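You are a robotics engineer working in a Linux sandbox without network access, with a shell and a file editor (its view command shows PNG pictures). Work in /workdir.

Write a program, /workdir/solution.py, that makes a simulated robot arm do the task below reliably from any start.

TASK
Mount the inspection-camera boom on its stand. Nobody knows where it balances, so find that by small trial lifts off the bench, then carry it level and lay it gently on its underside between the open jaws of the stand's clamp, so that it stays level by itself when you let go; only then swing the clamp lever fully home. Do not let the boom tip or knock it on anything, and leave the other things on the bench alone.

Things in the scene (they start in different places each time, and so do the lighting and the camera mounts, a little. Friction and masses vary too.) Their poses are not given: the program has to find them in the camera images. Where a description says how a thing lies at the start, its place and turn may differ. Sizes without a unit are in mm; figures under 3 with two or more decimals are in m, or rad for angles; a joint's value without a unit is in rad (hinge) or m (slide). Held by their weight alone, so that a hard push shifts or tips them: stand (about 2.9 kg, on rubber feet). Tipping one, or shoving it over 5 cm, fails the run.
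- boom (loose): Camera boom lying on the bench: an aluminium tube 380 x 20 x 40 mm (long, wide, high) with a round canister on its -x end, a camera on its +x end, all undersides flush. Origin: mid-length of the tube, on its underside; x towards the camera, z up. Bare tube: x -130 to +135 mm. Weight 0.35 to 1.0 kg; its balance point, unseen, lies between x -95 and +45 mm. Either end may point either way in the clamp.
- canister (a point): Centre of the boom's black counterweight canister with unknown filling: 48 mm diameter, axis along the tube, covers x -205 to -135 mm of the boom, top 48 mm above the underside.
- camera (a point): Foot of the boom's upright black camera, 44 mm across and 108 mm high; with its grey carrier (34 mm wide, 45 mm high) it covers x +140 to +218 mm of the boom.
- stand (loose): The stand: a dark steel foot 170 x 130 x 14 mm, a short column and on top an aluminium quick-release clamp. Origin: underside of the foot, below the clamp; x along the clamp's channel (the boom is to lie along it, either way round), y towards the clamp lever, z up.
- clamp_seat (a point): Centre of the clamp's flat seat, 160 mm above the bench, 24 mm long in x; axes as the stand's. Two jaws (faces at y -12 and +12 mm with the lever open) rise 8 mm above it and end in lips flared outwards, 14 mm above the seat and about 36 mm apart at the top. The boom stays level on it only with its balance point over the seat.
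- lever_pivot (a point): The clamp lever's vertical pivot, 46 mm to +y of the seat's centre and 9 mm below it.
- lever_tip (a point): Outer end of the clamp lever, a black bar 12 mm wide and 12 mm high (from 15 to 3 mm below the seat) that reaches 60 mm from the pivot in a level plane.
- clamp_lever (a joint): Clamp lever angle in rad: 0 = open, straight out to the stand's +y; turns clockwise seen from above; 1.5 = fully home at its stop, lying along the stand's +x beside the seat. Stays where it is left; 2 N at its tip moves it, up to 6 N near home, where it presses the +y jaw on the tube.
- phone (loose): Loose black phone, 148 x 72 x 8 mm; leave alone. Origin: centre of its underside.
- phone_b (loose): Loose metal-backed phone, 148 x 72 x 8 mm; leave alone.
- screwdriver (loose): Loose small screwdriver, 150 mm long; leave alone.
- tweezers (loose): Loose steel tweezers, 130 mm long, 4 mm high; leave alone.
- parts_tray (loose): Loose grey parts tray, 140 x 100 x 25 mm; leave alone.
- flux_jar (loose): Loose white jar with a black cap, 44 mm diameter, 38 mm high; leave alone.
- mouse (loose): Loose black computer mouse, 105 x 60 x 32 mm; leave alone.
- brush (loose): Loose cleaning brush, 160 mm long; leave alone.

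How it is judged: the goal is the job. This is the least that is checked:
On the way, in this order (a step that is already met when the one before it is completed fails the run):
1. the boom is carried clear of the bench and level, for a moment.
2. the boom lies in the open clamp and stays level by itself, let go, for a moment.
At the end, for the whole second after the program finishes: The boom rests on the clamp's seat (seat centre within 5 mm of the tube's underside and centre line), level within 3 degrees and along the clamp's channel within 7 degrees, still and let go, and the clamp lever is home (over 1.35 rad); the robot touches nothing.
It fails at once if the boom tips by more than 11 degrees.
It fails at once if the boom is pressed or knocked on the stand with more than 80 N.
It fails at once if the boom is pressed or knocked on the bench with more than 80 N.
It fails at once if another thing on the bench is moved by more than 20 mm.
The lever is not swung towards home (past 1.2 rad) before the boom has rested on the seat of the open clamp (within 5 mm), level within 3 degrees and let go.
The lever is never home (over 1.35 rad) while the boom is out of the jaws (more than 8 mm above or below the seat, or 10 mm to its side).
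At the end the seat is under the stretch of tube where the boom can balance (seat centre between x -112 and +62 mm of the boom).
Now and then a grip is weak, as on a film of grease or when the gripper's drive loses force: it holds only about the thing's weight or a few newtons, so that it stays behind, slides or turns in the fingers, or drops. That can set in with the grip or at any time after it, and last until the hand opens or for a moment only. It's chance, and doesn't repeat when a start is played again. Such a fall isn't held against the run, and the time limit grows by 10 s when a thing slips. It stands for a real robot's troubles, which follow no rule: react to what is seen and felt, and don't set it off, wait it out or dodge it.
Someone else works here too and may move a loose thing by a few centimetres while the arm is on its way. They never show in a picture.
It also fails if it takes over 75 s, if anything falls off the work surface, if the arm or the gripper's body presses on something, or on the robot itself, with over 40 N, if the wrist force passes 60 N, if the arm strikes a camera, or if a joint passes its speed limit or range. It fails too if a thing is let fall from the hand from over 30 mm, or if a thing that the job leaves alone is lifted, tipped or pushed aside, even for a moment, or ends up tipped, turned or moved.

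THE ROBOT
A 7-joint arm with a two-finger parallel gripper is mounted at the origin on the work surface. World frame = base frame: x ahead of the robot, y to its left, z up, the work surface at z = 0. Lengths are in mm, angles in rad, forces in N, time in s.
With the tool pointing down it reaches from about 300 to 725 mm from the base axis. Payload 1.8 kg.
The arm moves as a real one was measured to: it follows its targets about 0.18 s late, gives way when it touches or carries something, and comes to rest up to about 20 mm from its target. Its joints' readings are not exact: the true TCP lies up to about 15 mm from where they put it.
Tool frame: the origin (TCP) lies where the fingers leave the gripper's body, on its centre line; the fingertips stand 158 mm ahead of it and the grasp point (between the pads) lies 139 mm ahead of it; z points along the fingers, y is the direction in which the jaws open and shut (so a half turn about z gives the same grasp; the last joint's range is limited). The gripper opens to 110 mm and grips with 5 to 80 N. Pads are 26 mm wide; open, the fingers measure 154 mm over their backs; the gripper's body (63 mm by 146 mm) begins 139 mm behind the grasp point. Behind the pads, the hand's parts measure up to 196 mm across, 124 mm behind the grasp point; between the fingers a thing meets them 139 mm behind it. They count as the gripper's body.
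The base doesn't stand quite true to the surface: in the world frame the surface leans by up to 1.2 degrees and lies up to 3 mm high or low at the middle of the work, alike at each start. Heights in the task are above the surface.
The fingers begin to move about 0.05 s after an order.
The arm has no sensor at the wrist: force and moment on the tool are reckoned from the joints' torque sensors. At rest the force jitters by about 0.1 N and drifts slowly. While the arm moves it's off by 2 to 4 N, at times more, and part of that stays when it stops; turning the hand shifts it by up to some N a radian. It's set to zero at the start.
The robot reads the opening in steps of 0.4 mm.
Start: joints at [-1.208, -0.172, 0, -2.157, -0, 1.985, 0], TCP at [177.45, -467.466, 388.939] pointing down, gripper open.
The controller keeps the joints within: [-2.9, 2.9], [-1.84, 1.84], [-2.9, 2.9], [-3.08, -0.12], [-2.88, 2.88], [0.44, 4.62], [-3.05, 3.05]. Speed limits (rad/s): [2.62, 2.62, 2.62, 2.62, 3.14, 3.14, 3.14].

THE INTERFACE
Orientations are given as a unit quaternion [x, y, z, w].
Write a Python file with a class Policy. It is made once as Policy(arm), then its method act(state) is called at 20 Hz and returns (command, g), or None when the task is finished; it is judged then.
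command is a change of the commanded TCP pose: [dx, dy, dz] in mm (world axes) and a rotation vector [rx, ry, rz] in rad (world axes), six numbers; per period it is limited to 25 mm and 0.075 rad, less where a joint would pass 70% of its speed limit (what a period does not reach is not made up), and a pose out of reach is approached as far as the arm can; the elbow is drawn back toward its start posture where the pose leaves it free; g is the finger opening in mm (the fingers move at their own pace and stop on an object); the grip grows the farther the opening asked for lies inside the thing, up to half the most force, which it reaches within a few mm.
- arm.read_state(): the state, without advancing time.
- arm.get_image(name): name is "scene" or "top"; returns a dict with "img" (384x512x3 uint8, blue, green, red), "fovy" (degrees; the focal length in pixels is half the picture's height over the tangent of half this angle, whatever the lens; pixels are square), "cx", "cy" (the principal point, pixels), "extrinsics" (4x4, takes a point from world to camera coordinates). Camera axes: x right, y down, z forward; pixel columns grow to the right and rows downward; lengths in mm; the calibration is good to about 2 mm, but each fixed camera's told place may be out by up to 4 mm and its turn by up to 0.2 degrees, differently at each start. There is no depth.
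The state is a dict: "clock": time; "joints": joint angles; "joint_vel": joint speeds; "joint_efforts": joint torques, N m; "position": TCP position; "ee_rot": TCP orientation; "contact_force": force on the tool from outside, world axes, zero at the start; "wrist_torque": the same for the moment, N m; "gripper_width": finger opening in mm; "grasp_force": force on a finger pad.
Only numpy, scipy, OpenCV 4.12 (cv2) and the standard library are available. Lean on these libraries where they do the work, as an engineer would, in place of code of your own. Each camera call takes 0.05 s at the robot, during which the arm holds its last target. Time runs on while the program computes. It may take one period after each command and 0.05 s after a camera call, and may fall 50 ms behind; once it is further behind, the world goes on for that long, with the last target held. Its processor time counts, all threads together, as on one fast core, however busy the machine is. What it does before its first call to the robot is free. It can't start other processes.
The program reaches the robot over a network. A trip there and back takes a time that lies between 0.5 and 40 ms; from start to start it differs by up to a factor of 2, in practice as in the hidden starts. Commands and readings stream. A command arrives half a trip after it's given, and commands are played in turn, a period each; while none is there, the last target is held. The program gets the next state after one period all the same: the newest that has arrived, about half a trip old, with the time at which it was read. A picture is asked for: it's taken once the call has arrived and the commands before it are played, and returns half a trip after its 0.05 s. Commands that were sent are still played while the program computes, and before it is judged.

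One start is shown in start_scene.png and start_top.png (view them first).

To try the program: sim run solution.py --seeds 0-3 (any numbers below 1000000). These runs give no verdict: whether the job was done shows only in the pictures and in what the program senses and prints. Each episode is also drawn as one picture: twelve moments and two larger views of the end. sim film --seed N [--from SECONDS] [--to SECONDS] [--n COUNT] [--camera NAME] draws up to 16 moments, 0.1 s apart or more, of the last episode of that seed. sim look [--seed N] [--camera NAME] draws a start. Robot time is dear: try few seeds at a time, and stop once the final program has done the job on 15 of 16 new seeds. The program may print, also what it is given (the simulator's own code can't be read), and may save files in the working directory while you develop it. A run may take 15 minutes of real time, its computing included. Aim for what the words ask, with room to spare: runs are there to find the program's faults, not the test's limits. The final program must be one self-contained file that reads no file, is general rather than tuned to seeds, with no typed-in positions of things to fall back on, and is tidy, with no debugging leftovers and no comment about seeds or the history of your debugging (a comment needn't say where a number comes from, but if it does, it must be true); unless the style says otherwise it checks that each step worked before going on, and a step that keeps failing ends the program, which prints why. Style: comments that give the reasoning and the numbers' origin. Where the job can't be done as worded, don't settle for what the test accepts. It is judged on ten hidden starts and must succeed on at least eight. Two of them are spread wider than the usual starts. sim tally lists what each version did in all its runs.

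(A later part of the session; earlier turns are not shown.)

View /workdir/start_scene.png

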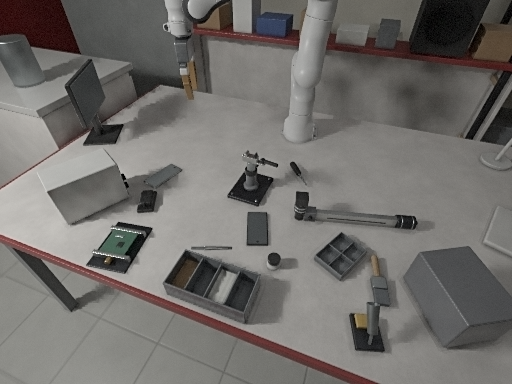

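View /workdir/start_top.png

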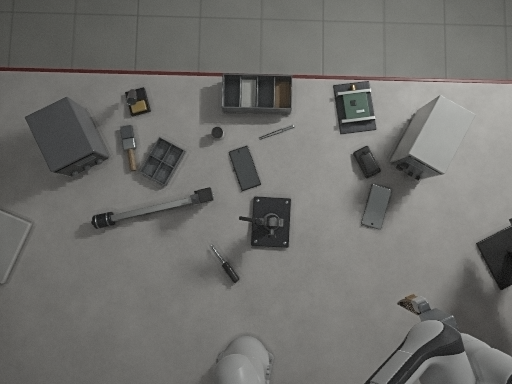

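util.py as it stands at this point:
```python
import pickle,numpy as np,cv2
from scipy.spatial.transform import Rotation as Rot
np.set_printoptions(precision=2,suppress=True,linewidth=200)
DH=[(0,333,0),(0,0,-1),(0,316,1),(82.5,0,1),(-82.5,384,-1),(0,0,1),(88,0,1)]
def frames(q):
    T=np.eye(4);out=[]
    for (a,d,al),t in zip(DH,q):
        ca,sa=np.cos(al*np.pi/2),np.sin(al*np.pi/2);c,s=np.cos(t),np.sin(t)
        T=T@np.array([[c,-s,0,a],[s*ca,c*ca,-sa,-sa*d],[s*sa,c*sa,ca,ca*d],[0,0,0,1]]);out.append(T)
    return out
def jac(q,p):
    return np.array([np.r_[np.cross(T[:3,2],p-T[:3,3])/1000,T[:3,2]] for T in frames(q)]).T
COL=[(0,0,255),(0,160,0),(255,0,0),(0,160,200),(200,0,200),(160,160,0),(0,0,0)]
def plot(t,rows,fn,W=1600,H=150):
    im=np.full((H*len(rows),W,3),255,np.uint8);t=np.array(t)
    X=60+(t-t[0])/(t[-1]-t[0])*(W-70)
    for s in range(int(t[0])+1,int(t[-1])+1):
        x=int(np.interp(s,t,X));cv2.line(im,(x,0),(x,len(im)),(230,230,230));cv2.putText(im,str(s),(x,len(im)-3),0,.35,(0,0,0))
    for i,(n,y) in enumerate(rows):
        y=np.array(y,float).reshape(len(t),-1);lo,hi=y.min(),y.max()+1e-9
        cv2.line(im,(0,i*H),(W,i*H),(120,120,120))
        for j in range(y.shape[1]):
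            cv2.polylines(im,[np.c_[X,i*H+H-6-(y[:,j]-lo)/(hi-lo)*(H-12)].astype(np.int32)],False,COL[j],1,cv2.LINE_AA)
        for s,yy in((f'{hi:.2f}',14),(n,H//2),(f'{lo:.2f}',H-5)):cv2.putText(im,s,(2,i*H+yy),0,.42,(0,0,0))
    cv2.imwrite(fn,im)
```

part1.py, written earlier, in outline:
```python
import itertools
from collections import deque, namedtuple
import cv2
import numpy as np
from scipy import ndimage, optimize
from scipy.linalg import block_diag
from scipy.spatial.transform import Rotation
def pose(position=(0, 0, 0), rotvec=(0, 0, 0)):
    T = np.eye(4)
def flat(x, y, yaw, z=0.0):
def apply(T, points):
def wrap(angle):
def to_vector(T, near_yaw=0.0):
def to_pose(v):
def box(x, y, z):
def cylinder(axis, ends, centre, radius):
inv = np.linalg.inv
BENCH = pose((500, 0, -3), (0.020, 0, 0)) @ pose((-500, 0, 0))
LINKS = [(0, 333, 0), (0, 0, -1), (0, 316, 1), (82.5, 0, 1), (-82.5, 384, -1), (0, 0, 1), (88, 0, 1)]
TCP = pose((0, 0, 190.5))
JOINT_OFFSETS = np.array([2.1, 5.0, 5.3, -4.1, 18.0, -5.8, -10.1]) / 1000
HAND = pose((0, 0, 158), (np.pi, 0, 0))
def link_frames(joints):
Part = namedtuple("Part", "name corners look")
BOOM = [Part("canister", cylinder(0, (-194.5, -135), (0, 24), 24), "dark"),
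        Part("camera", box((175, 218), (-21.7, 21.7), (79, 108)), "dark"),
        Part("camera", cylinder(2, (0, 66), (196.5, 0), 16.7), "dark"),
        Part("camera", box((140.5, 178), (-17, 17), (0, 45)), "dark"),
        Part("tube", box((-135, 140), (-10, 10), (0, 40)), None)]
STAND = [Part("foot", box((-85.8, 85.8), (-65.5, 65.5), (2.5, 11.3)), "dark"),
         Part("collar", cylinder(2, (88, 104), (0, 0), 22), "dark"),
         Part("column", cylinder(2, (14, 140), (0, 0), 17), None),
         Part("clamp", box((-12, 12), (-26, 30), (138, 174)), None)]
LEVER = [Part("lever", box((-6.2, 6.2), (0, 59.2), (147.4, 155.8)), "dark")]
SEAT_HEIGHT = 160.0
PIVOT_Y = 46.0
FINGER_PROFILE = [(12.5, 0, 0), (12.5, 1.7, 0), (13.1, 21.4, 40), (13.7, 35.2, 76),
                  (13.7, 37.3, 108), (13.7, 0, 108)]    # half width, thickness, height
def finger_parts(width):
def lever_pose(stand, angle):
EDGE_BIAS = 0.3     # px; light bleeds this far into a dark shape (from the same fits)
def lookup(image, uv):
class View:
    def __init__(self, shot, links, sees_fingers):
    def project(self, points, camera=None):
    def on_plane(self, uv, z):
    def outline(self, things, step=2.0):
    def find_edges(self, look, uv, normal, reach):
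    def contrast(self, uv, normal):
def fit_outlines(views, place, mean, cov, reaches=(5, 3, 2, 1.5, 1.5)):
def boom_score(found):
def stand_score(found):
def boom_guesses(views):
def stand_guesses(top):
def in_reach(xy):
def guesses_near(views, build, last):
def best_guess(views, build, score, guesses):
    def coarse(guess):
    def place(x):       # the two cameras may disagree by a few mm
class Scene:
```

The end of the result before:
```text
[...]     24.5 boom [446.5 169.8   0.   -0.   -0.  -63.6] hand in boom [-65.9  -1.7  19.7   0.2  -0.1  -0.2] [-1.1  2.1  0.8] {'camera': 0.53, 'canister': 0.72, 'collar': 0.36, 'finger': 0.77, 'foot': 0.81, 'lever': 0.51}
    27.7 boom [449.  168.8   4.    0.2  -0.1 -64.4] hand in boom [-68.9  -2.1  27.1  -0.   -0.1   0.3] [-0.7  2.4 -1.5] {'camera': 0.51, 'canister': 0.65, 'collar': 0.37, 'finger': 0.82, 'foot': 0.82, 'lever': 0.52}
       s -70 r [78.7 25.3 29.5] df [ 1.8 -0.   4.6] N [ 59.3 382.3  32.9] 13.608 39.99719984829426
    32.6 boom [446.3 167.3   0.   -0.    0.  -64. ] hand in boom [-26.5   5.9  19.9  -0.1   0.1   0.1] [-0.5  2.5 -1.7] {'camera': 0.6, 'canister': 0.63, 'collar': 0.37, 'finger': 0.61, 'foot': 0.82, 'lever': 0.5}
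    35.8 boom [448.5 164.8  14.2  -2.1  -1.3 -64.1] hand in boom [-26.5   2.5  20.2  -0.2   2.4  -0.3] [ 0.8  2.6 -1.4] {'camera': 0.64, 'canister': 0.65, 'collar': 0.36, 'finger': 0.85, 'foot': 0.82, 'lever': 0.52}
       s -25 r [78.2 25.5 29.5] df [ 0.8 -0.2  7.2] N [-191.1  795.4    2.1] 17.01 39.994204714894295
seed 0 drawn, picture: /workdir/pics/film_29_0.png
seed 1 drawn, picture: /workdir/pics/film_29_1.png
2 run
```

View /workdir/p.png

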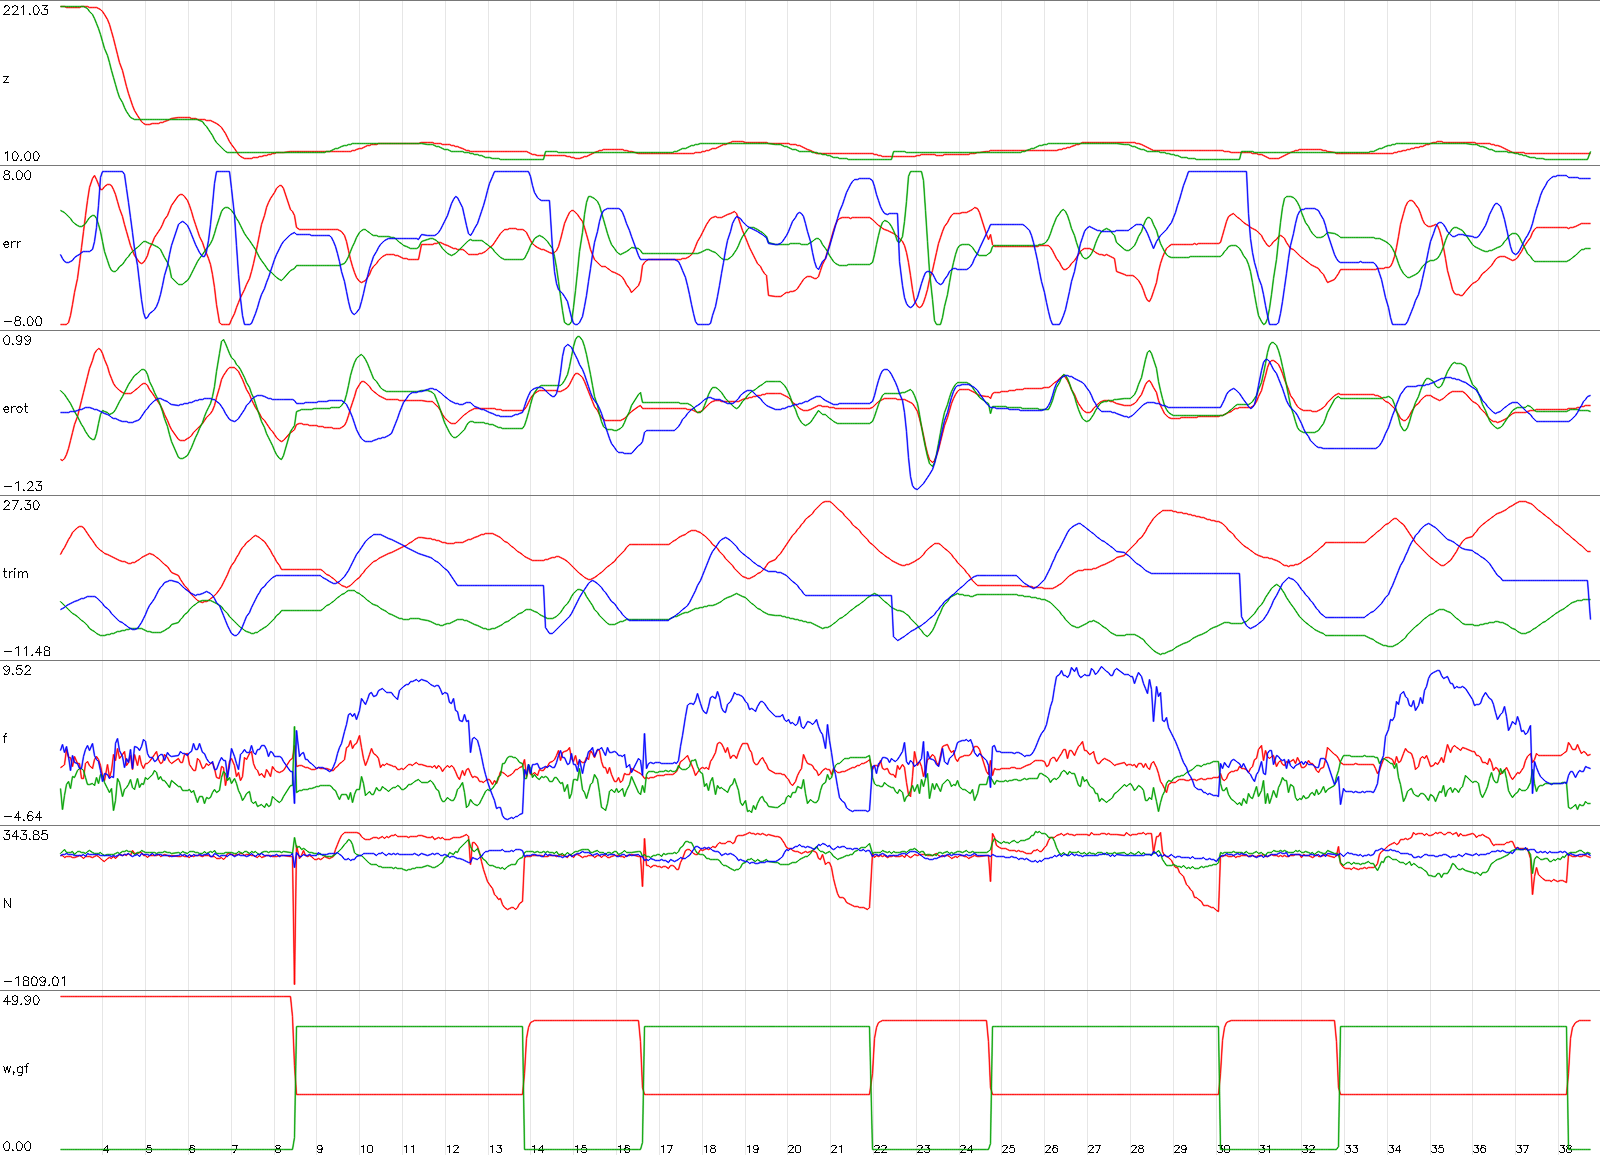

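```bash
cd /workdir; cat > id1.py <<'E'
from util import *
import part1 as p1
def fk(q):return frames(q)[-1]@p1.TCP
def err(A,B):return np.r_[(A[:3,3]-B[:3,3])/1000,Rot.from_matrix(A[:3,:3]@B[:3,:3].T).as_rotvec()]
def ik(T,q):
    q=q.copy()
    for _ in range(3):
        B=fk(q);q+=np.linalg.pinv(jac(q,B[:3,3]))@err(T,B)
    return q
def load(n):
    d=pickle.load(open('data/%s.pkl'%n,'rb'));log=d[0]
    if 'cp' in log[0]:
        C=[p1.pose(l['cp'],Rot.from_quat(l['cq']).as_rotvec()) for l in log[1:]+log[-1:]]
    else:
        S=[p1.BENCH@p1.to_pose(l['target']+l['trim'])@p1.inv(p1.HAND) for l in log]
        T0=fk(np.array([-1.208,-0.172,0,-2.157,0,1.985,0]));C=[]
        for s in S:
            T=np.eye(4);T[:3,3]=T0[:3,3]+s[:3,3]-S[0][:3,3];T[:3,:3]=s[:3,:3]@S[0][:3,:3].T@T0[:3,:3];C.append(T)
    q=np.array([l['joints'] for l in log]);v=np.array([l['joint_vel'] for l in log])
    return log,np.array([l['clock'] for l in log]),q,v,np.array([ik(c,x) for c,x in zip(C,q)])
if __name__=='__main__':
    log,t,q,v,qd=load('r00');m=(t>4.5)&(t<25)
    plot(t[m],[('j%d'%(j+1),np.c_[(qd-q)[m,j].clip(-.04,.04)*1000,(v[m,j]*200).clip(-30,30),0*t[m]]) for j in range(7)],'p.png',H=170)
E
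python3 id1.py
```

View /workdir/p.png

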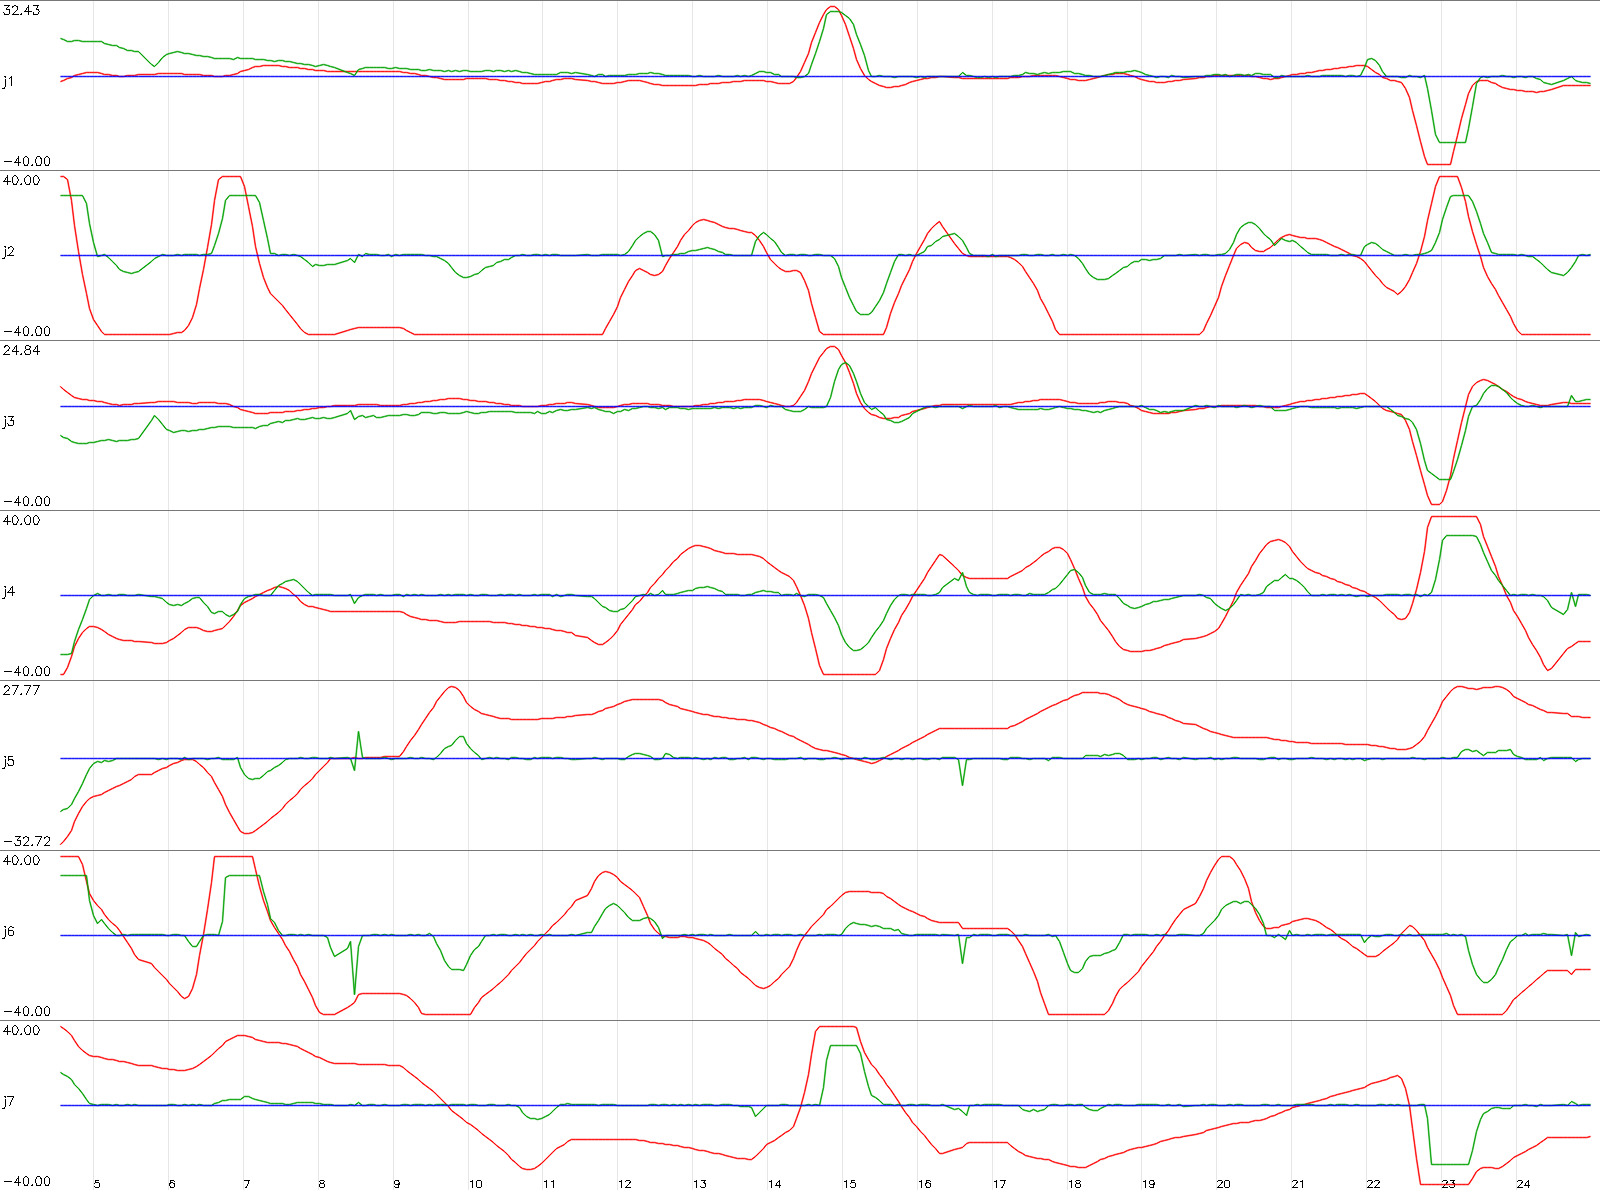

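```bash
cd /workdir; cat > id2.py <<'E'
from id1 import *
Kq=np.array([40,30,50,25,35,25,10.]);Kx=np.array([750,750,750,15,15,15.]);Dq=np.array([4,6,5,5,3,2,1.]);Dx=np.array([37,37,37,2,2,2.])
log,t,q,v,qd=load('r00');m=(t>3)&(t<25)
tau=[]
for i in range(len(t)):
    J=jac(q[i],(frames(q[i])[-1]@p1.pose((0,0,107)))[:3,3]);d=(qd[max(i-1,0)]+qd[max(i-2,0)])/2
    tau.append((np.diag(Kq)+J.T@(Kx[:,None]*J))@(d-q[i])-(np.diag(Dq)+J.T@(Dx[:,None]*J))@v[i])
tau=np.array(tau)
plot(t[m],[('j%d'%(j+1),np.c_[tau[m,j],np.tanh(v[m,j]*50)*tau[m,j].std(),0*t[m]]) for j in range(7)],'p.png',H=170)
E
python3 id2.py
```

View /workdir/p.png

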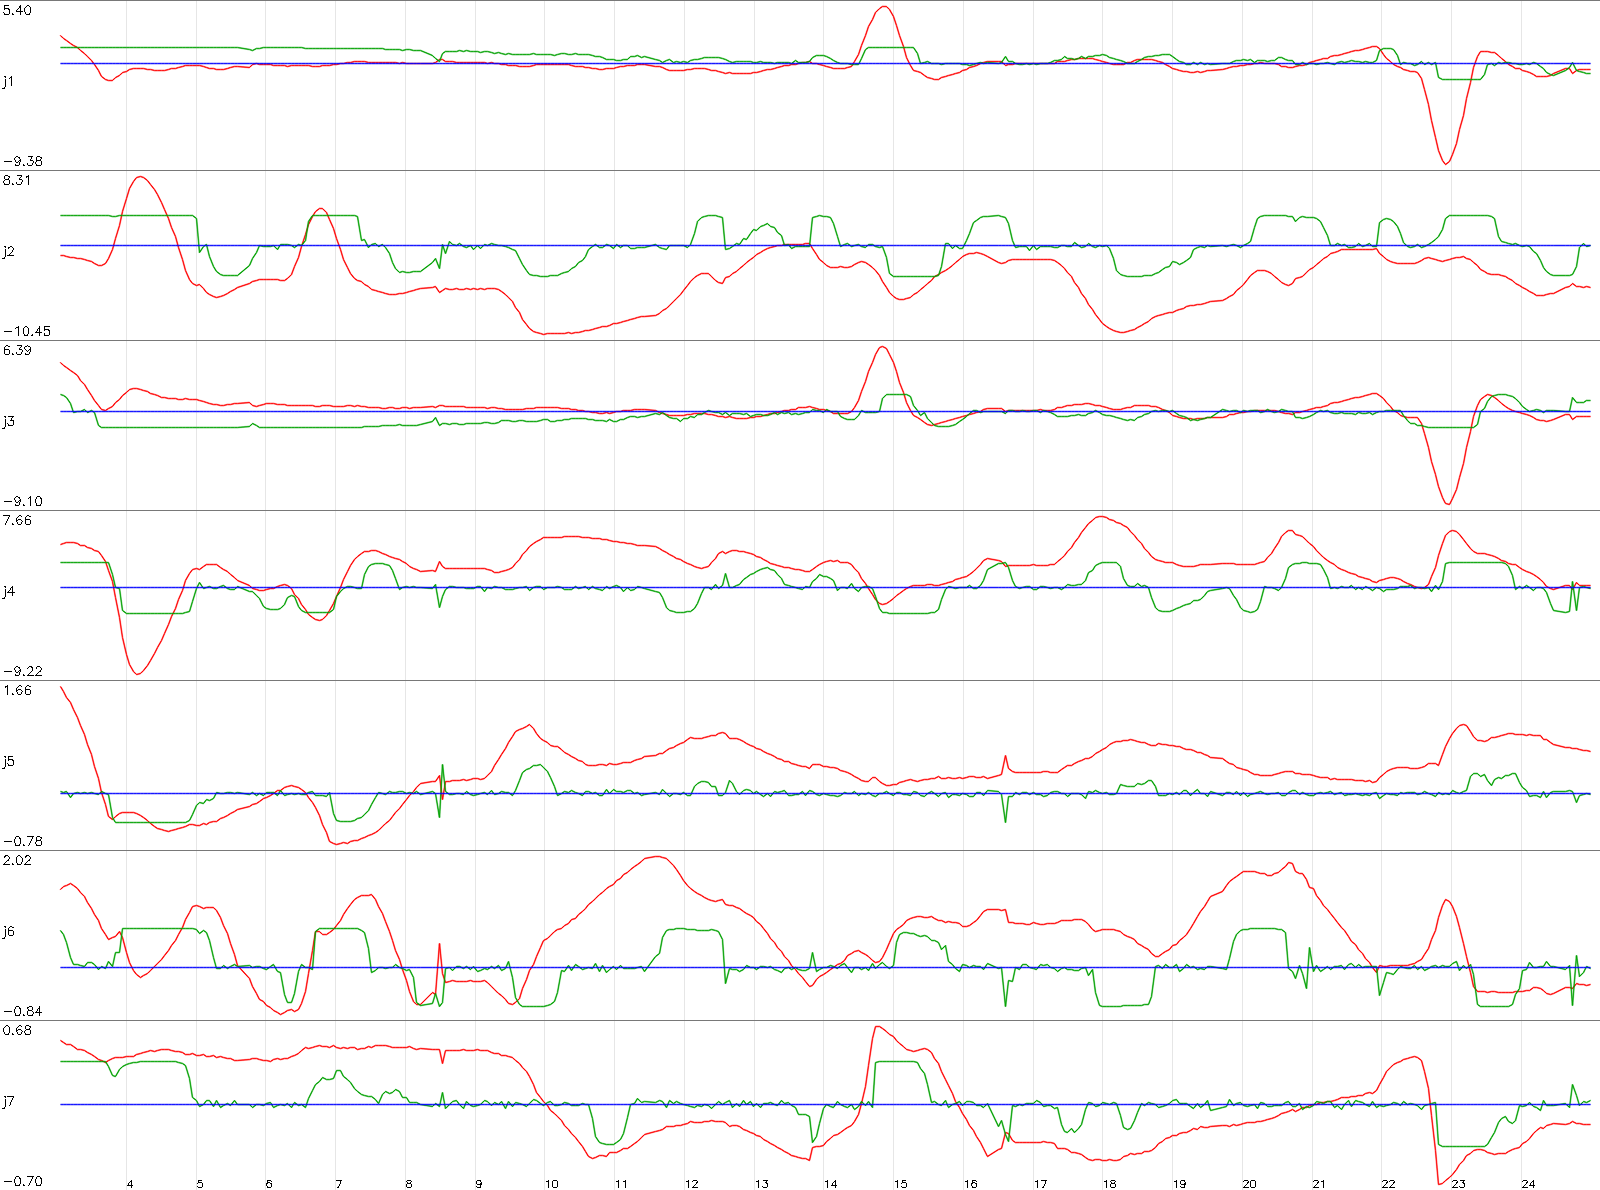

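```bash
cd /workdir; cat > id3.py <<'E'
from util import *
import part1 as p1
from id1 import fk,err
from scipy.optimize import least_squares
Q0=np.array([-1.208,-0.172,0,-2.157,0,1.985,0])
MASS=[4.97,.65,3.23,3.59,1.23,1.67,.74,1.5]
COM=[(3.9,2,-50),(-3,-29,3),(27,39,-66),(-53,104,27),(-12,41,-38),(60,-14,-10),(10,-4,61),(0,0,158+30)]
INE=[.03,.015,.03,.022,.025,.004,.006,.005]
def dyn(q):
    F=frames(q);M=np.zeros((7,7));G=[]
    for i in range(8):
        J=jac(q,p1.apply(F[min(i,6)],COM[i]));J[:,i+1:]=0;M+=MASS[i]*J[:3].T@J[:3]+INE[i]*J[3:].T@J[3:];G.append(J[2]*9.81)
    return M,jac(q,(F[-1]@p1.pose((0,0,107)))[:3,3]),G[7],np.dot(MASS,G)
def ikstep(q,T,g=.02):
    J=jac(q,fk(q)[:3,3]);q=q+g*(np.eye(7)-np.linalg.pinv(J)@J)@(Q0-q)
    for _ in range(2):
        B=fk(q);q=q+np.linalg.pinv(jac(q,B[:3,3]))@err(T,B)
    return q
def cmds(log):
    if 'cp' in log[0]: return [p1.pose(l['cp'],Rot.from_quat(l['cq']).as_rotvec()) for l in log[1:]+log[-1:]]
    S=[p1.BENCH@p1.to_pose(l['target']+l['trim'])@p1.inv(p1.HAND) for l in log];T0=fk(Q0);C=[]
    for s in S:
        T=np.eye(4);T[:3,3]=T0[:3,3]+s[:3,3]-S[0][:3,3];T[:3,:3]=s[:3,:3]@S[0][:3,:3].T@T0[:3,:3];C.append(T)
    return C
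if __name__=='__main__':
  for n in('e02','r00'):
    log=pickle.load(open('data/%s.pkl'%n,'rb'))[0];C=cmds(log);q=np.array([l['joints'] for l in log])
    for g in(0,.01,.015,.02,.025,.03,.04,.05):
        x=Q0;o=[]
        for c in C:x=ikstep(x,c,g);o.append(x)
        print(n,g,(np.array(o)[:-4]-q[4:]).std(0)*1000)
E
python3 id3.py; which gcc cc
```

```text
e02 0 [177.51  51.15 177.    46.15 203.85  37.64 156.46]
e02 0.01 [276.43  72.24 279.38  46.82 234.72  41.86 175.09]
e02 0.015 [276.94  73.89 277.75  46.84 238.36  42.68 178.48]
e02 0.02 [277.99  74.85 276.01  46.83 239.95  43.49 180.62]
e02 0.025 [663.82 295.44 566.35  44.1  300.16  58.93 217.13]
e02 0.03 [660.41 299.67 560.9   44.28 299.33  61.24 216.05]
e02 0.04 [656.68 303.81 555.74  44.84 295.02  63.91 212.15]
e02 0.05 [286.55  70.92 273.48  46.67 238.57  43.5  181.63]
r00 0 [152.66  30.45 150.39  18.03  59.48  20.08  41.29]
r00 0.01 [95.52 26.54 94.27 17.92 39.93 20.07 28.96]
r00 0.015 [91.81 26.4  90.52 17.92 39.01 20.06 28.37]
r00 0.02 [90.62 26.34 89.31 17.92 38.53 20.06 28.06]
r00 0.025 [90.35 26.31 89.04 17.92 38.23 20.06 27.86]
r00 0.03 [90.43 26.28 89.14 17.92 38.01 20.06 27.72]
r00 0.04 [90.96 26.25 89.69 17.91 37.69 20.06 27.53]
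r00 0.05 [91.57 26.22 90.34 17.91 37.47 20.06 27.4 ]
which: no gcc in (/usr/local/sbin:/usr/local/bin:/usr/sbin:/usr/bin:/sbin:/bin)
which: no cc in (/usr/local/sbin:/usr/local/bin:/usr/sbin:/usr/bin:/sbin:/bin)
```

```bash
cd /workdir; cat > id4.py <<'E'
from id3 import *
from id1 import ik
def prep(n,t1=99):
    log=[l for l in pickle.load(open('data/%s.pkl'%n,'rb'))[0] if l['clock']<t1];C=cmds(log)
    t=np.array([l['clock'] for l in log]);q=np.array([l['joints'] for l in log])
    qd=np.array([ik(c,q[min(i+4,len(q)-1)]) for i,c in enumerate(C)]);D=[dyn(x) for x in q]
    ext=np.zeros((len(t),7));w=np.ones(len(t))
    if 'rd' in log[0]:
        for i,l in enumerate(log):
            if l['grasp_force']>1: ext[i]=D[i][1].T@np.r_[l['contact_force'],l['wrist_torque']];w[i]=0
    Jt=np.array([jac(x,p1.apply(fk(x),(0,0,158))) for x in q])*np.array([1000]*3+[250]*3)[:,None]
    v=np.array([l['joint_vel'] for l in log]);w=w/(1+np.abs(v).max(1)*2)
    return t,q,qd,D,w,Jt,v
P0=np.r_[40,30,50,25,35,25,10,750,15,4,6,5,5,3,2,1,37,2,1,1.2,.8,1,.5,.5,.4,.2,.06,.3,.05]
def step(P,q,v,qd,dy,dt,ext=0):
    M,J,Gh,Ga=dy;A=J[:3].T@J[:3];B=J[3:].T@J[3:];I=np.eye(7)
    K=P[:,:7,None]*I+P[:,7,None,None]*A+P[:,8,None,None]*B;Dm=P[:,9:16,None]*I+P[:,16,None,None]*A+P[:,17,None,None]*B
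    Me=M+P[:,25,None,None]*I;H=Me+dt*Dm+dt*dt*K/2
    b=(Me@v[...,None])[...,0]+dt*((K@(qd-q)[...,None])[...,0]-P[:,27,None]*Gh-(P[:,28,None]-.05)*Ga+ext);fr=dt*P[:,18:25];x=v.copy()
    for it in range(4):
        for j in range(7):
            r=b[:,j]-(H[:,j]*x).sum(1)+H[:,j,j]*x[:,j];x[:,j]=np.sign(r)*np.maximum(abs(r)-fr[:,j],0)/H[:,j,j]
    return q+dt*x,x
def sim(P,d):
    t,qm,qd,D,w,Jt,vm=d;q=np.tile(qm[0],(len(P),1));v=0*q;o=[q]
    for i in range(len(t)-1):
        n=max(1,round((t[i+1]-t[i])/.025));dt=(t[i+1]-t[i])/n
        for s in range(n):
            u=np.interp(t[i]+(s+1)*dt-P[:,26],t,np.arange(len(t)));k=np.minimum(u.astype(int),len(t)-2);a=(u-k)[:,None]
            q,v=step(P,q,v,qd[k]*(1-a)+qd[k+1]*a,D[i],dt)
        if w[i+1]==0: q=np.tile(qm[i+1],(len(P),1));v=np.tile(vm[i+1],(len(P),1))
        o.append(q)
    return np.einsum('tij,tpj->pti',Jt,np.array(o)-qm[:,None])*w[None,:,None]
if __name__=='__main__':
    data=[prep('e00'),prep('r00'),prep('r01')];x=np.log(P0)
    for it in range(14):
        X=np.vstack([x,x+.03*np.eye(len(x))]);R=np.hstack([sim(np.exp(X),d).reshape(len(X),-1) for d in data])
        J=(R[1:]-R[0]).T/.03;lam=30;g=J.T@R[0]+lam*(x-np.log(P0));H=J.T@J+lam*np.eye(len(x))
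        X=np.array([x-np.linalg.solve(H+m*np.eye(len(x)),g) for m in(0,30,100,300,1e3,3e3,1e4,1e5)]);c=sum((sim(np.exp(X),d)**2).sum((1,2)) for d in data)
        x=X[np.nanargmin(c)];print(it,R[0].std())
    print(np.exp(x));np.save('P.npy',np.exp(x))
E
time python3 id4.py
```

```text
0 5.477442234022469
1 4.724467187424141
2 4.642054872569841
3 4.533209091936847
4 4.500760749984418
5 4.48233697226396
6 4.457569080924807
7 4.423666765673467
8 4.4058882723745585
9 4.39554811222089
10 4.381776433795756
11 4.368668541925457
12 4.365558153100612
13 4.356296509480923
[ 37.5   19.25 121.92  30.8   20.55  17.69  35.73 362.31   9.4    3.94   4.46   6.26   6.63   2.4    1.79   5.95  35.     1.67   1.66   0.98   1.1    0.93   0.7    0.41   0.04   0.14   0.11   0.21
   0.07]

real	0m39.521s
user	0m40.004s
sys	0m0.096s
```

```bash
cd /workdir; python3 - <<'E'
s=open('id4.py').read()
s=s.replace("    t=np.array([l['clock']","""    if 'cp' in log[0]:
        C2=[C[0]]
        for a,b in zip(C,C[1:]):
            w=err(b,a)[3:];w*=min(1,.075/(np.linalg.norm(w)+1e-12));T=b.copy();T[:3,:3]=Rot.from_rotvec(w).as_matrix()@C2[-1][:3,:3];C2.append(T)
        C=C2
    t=np.array([l['clock']""",1)
s+="""
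    rows=[]
    for d in data: e=sim(np.exp(x)[None],d)[0];print(e.std(0));n=700;rows+=[('p',e[:n,:3]),('r',e[:n,3:])]
    plot(np.arange(700)*.05,rows,'p.png')
"""
open('id4.py','w').write(s)
E
python3 id4.py
```

View /workdir/p.png

```text
0 2.6304278657969995
1 1.0426697628314616
2 0.6564626794681873
3 0.5433332109840925
4 0.5186077930157837
5 0.516668666158695
6 0.5167370060693471
7 0.5167704605404438
8 0.5167882170401397
9 0.5167984766285562
10 0.516805000803136
11 0.5168093696723773
12 0.5168120734669333
13 0.516814209850453
[ 64.37   6.99 144.7   53.85  65.71  13.97  15.76 539.89  38.75   2.54   1.96   3.37   7.98   2.32   0.48   1.06  52.6    4.65   0.54   1.12   0.97   1.34   1.4    0.75   0.94   0.07   0.15   0.36
   0.08]
[0.56 0.41 0.36 0.18 0.63 0.27]
[0.62 0.46 0.52 0.18 0.36 0.29]
[0.77 0.45 0.61 0.35 0.3  0.26]
Traceback (most recent call last):
  File "/workdir/id4.py", line 50, in <module>
    plot(np.arange(700)*.05,rows,'p.png')
    ~~~~^^^^^^^^^^^^^^^^^^^^^^^^^^^^^^^^^
  File "/workdir/util.py", line 20, in plot
    y=np.array(y,float).reshape(len(t),-1);lo,hi=y.min(),y.max()+1e-9
ValueError: cannot reshape array of size 2019 into shape (700,newaxis)
```

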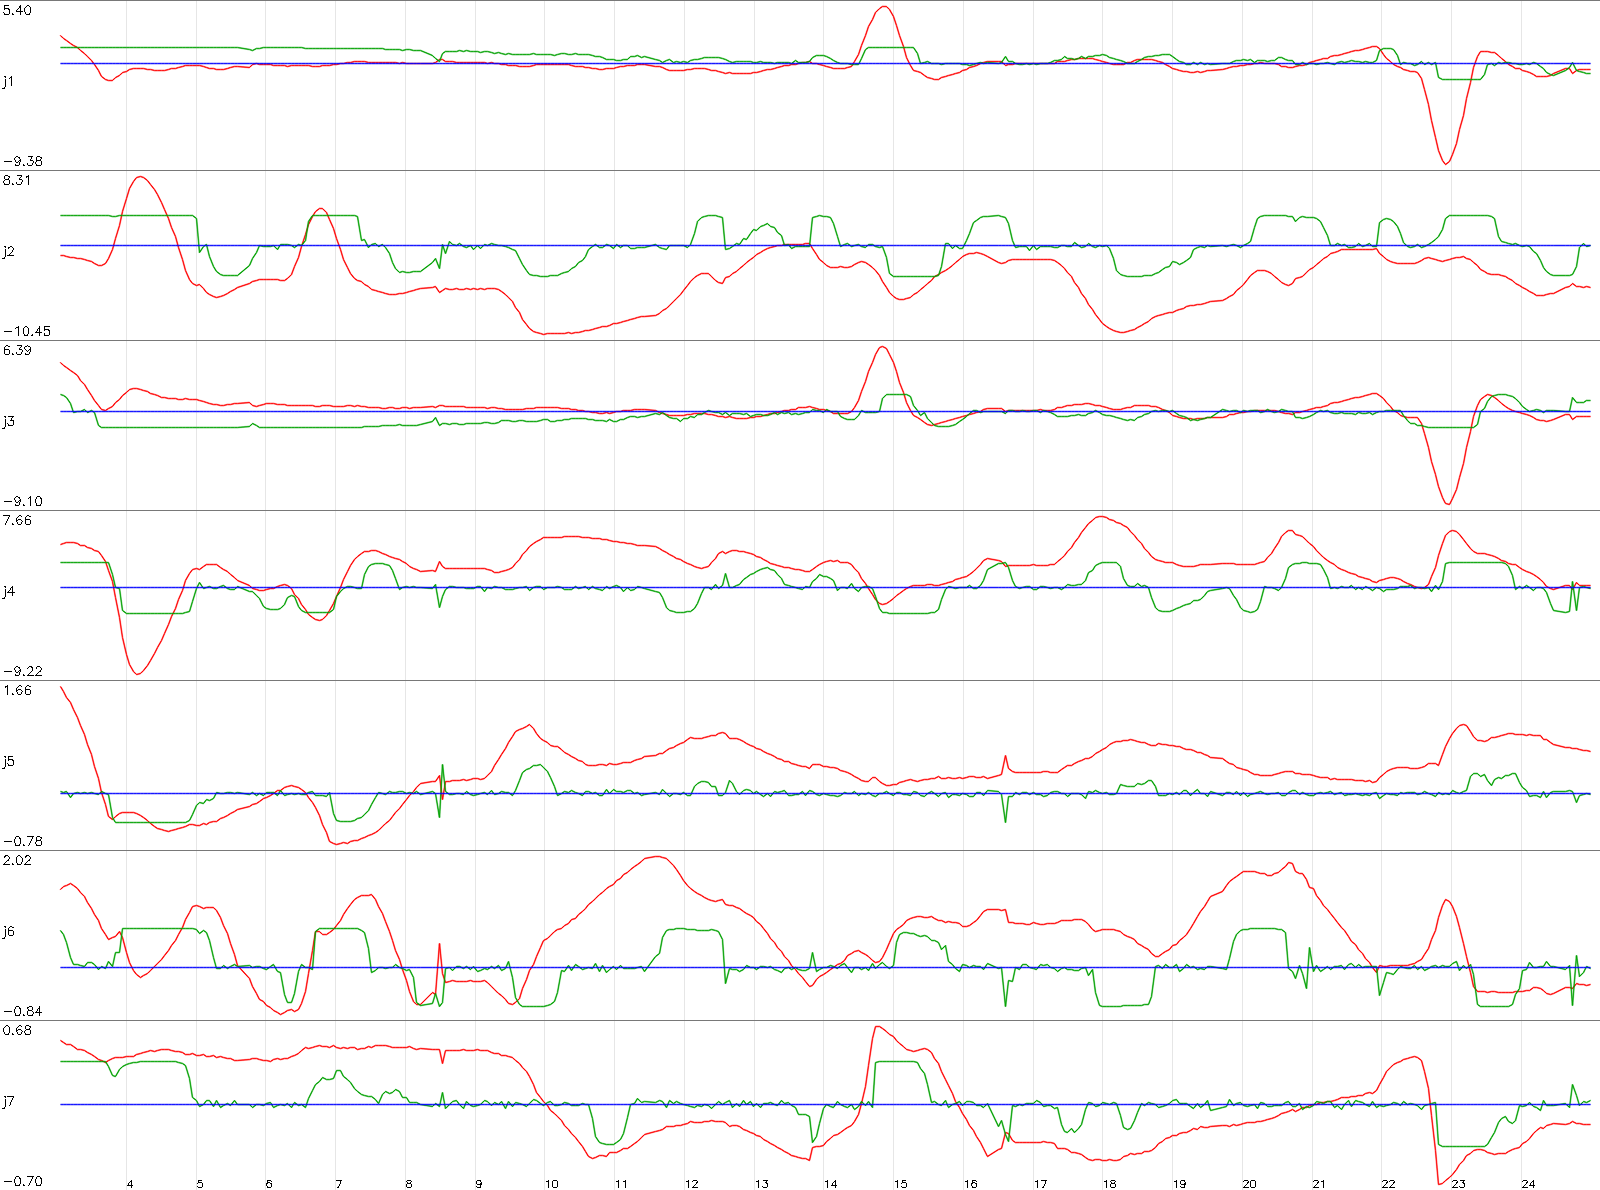

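```bash
cd /workdir; cat > tune.py <<'E'
from id4 import *
P=np.load('P.npy');print(P.round(3).tolist())
rng=np.random.default_rng(0)
KQ=np.array([64,7,145,54,66,14,16.]);KX=np.array([540]*3+[39]*3);FR=np.array([.54,1.12,.97,1.34,1.4,.75,.94]);FR=P[18:25]
cfg=[]
for p,y in(((430,-150,190),1.5),((620,150,190),-1),((420,100,340),0),((600,-280,340),0)):
    T=p1.flat(p[0],p[1],y,p[2])@p1.pose((0,0,0),(np.pi,0,0));q=np.array([np.arctan2(p[1],p[0]),.3,0,-2,0,2.3,np.arctan2(p[1],p[0])-y]);q=ik(T,ik(T,ik(T,q)));cfg.append((q,dyn(q),jac(q,p1.apply(T,(0,0,158)))))
moves=[((0,0,-45,0),.9,0),((30,35,0,0),.9,0),((0,0,12,0),.7,7),((0,0,-12,0),.7,7),((-20,-5,0,0),.7,0),((3,-3,0,.02),.3,0),((0,0,150,0),1.3,0),((-5,4,0,-.02),.4,0),((0,0,-100,0),1.2,0)]
ref=[];hold=[];load=[];x=np.zeros(6)
for d,T,W in moves:
    d=np.array([d[0]/1e3,d[1]/1e3,d[2]/1e3,0,0,d[3]]);n=round(T*20)
    for i in range(n+26): ref.append(x+d*(1-np.cos(np.pi*min(1,(i+1)/n)))/2);hold.append(0 if i<n+6 else 1 if i<n+14 else 2);load.append(W*min(1,i/10) if d[2]>0 else W)
    x=x+d
ref=np.array(ref);hold=np.array(hold);SC=np.array([1000]*3+[200]*3)
def run(C,ret=False):
    cost=0;E=[]
    for c,(q0,dy,Jt) in enumerate(cfg):
        Pp=np.tile(P*np.exp(np.random.default_rng(c).normal(0,.1,len(P))),(len(C),1));Jp=np.linalg.pinv(Jt);Jf=dy[1];Cm=Jt@np.linalg.inv(np.diag(KQ)+Jf.T@(KX[:,None]*Jf))
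        q=np.zeros((len(C),7));v=q.copy();trim=np.zeros((len(C),6));ex=np.zeros(6);buf=[q.copy()]*4;es=[];ff=q.copy()
        a,v0,b,eps,ci,ki,kp=C.T[:,:,None]
        for i in list([0]*30)+list(range(len(ref))):
            ex=ex+.5*(ref[max(i-3,0)]-ex);e=ex-q@Jt.T;es.append(e*SC);ej=e@Jp.T;vj=Jp@(ref[i]-ref[max(i-1,0)])*20
            s=np.tanh(ej/eps);trim+=(ci*FR*s)@Cm.T+ki*e
            cmd=ref[i]+trim+kp*e+(FR*(a*np.tanh(vj/v0)+b*s))@Cm.T
            buf.append(cmd@Jp.T+q@(np.eye(7)-Jp@Jt))
            for k in(0,1):
                u=len(buf)-1+(k+1)/2-(P[26]+(.02 if c%2 else 0))/.05;j=int(u);w=u-j
                q,v=step(Pp,q,v,buf[j]*(1-w)+buf[min(j+1,len(buf)-1)]*w,dy,.025,-Jt[2]*load[i])
        es=np.array(es[30:]);E.append(es);cost=cost+(np.linalg.norm(es,axis=2)**2*np.array([.05,.4,1])[hold][:,None]).mean(0)
    return E if ret else cost
C=np.log([.6,.01,.3,.002,.05,.03,.1]);sd=np.ones(7)*.8
for it in range(10):
    X=C+sd*rng.normal(size=(80,7));c=run(np.exp(X));o=np.argsort(c)[:12];C=X[o].mean(0);sd=.5*sd+.55*X[o].std(0);print(c[o[0]],np.exp(C).round(4).tolist())
for name,Cc in(('best',np.exp(C)),('int',[0,1,0,1,0,.1,0])):
    E=np.array(run(np.array([Cc]),True))[:,:,0];print(name,[np.sqrt((E[:,hold==h]**2).mean((0,1))) for h in range(3)],np.abs(E[:,hold==2]).max((0,1)))
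    if name=='best':plot(np.arange(len(ref))*.05,[(n,e[:,s].clip(-8,8)) for e in E for n,s in(('p',np.s_[:3]),('r',np.s_[3:]))],'p.png')
E
time python3 tune.py
```

View /workdir/p.png

```text
[64.366, 6.992, 144.695, 53.853, 65.706, 13.971, 15.759, 539.887, 38.752, 2.535, 1.962, 3.374, 7.977, 2.318, 0.479, 1.055, 52.603, 4.651, 0.539, 1.117, 0.968, 1.343, 1.405, 0.754, 0.937, 0.071, 0.148, 0.356, 0.075]
6.94203552921011 [0.5087, 0.0087, 0.3289, 0.0018, 0.0334, 0.0669, 0.1543]
6.040615558259981 [0.5576, 0.0096, 0.4686, 0.0021, 0.0327, 0.1037, 0.2268]
5.286583911246137 [0.6269, 0.0145, 0.4802, 0.0023, 0.0323, 0.1102, 0.2554]
4.811571963035483 [0.8043, 0.0204, 0.6422, 0.0021, 0.0341, 0.0902, 0.2701]
4.966193612433017 [0.9805, 0.0254, 0.4862, 0.0018, 0.0307, 0.1058, 0.2772]
4.398343983372302 [0.9671, 0.0279, 0.4644, 0.0018, 0.0288, 0.1152, 0.2874]
4.276328939047421 [0.991, 0.0387, 0.4427, 0.0017, 0.0258, 0.1179, 0.3339]
4.26124655719893 [1.0913, 0.0589, 0.4571, 0.0016, 0.0237, 0.1146, 0.3231]
4.227673865610281 [1.131, 0.0701, 0.4585, 0.0015, 0.026, 0.1176, 0.357]
4.144289828585174 [1.106, 0.0769, 0.419, 0.0012, 0.023, 0.1341, 0.3855]
best [array([1.95, 0.81, 3.14, 0.36, 1.02, 0.54]), array([1.15, 0.62, 1.49, 0.27, 0.54, 0.39]), array([0.83, 0.39, 0.63, 0.17, 0.26, 0.2 ])] [1.93 1.62 2.32 0.76 0.92 0.67]
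int [array([3.44, 1.69, 6.21, 0.43, 1.32, 0.98]), array([2.84, 1.53, 4.83, 0.43, 1.16, 1.06]), array([2.38, 0.88, 1.95, 0.39, 1.06, 0.44])] [5.27 2.78 6.05 1.09 2.58 3.08]

real	0m13.304s
user	0m13.768s
sys	0m0.100s
```

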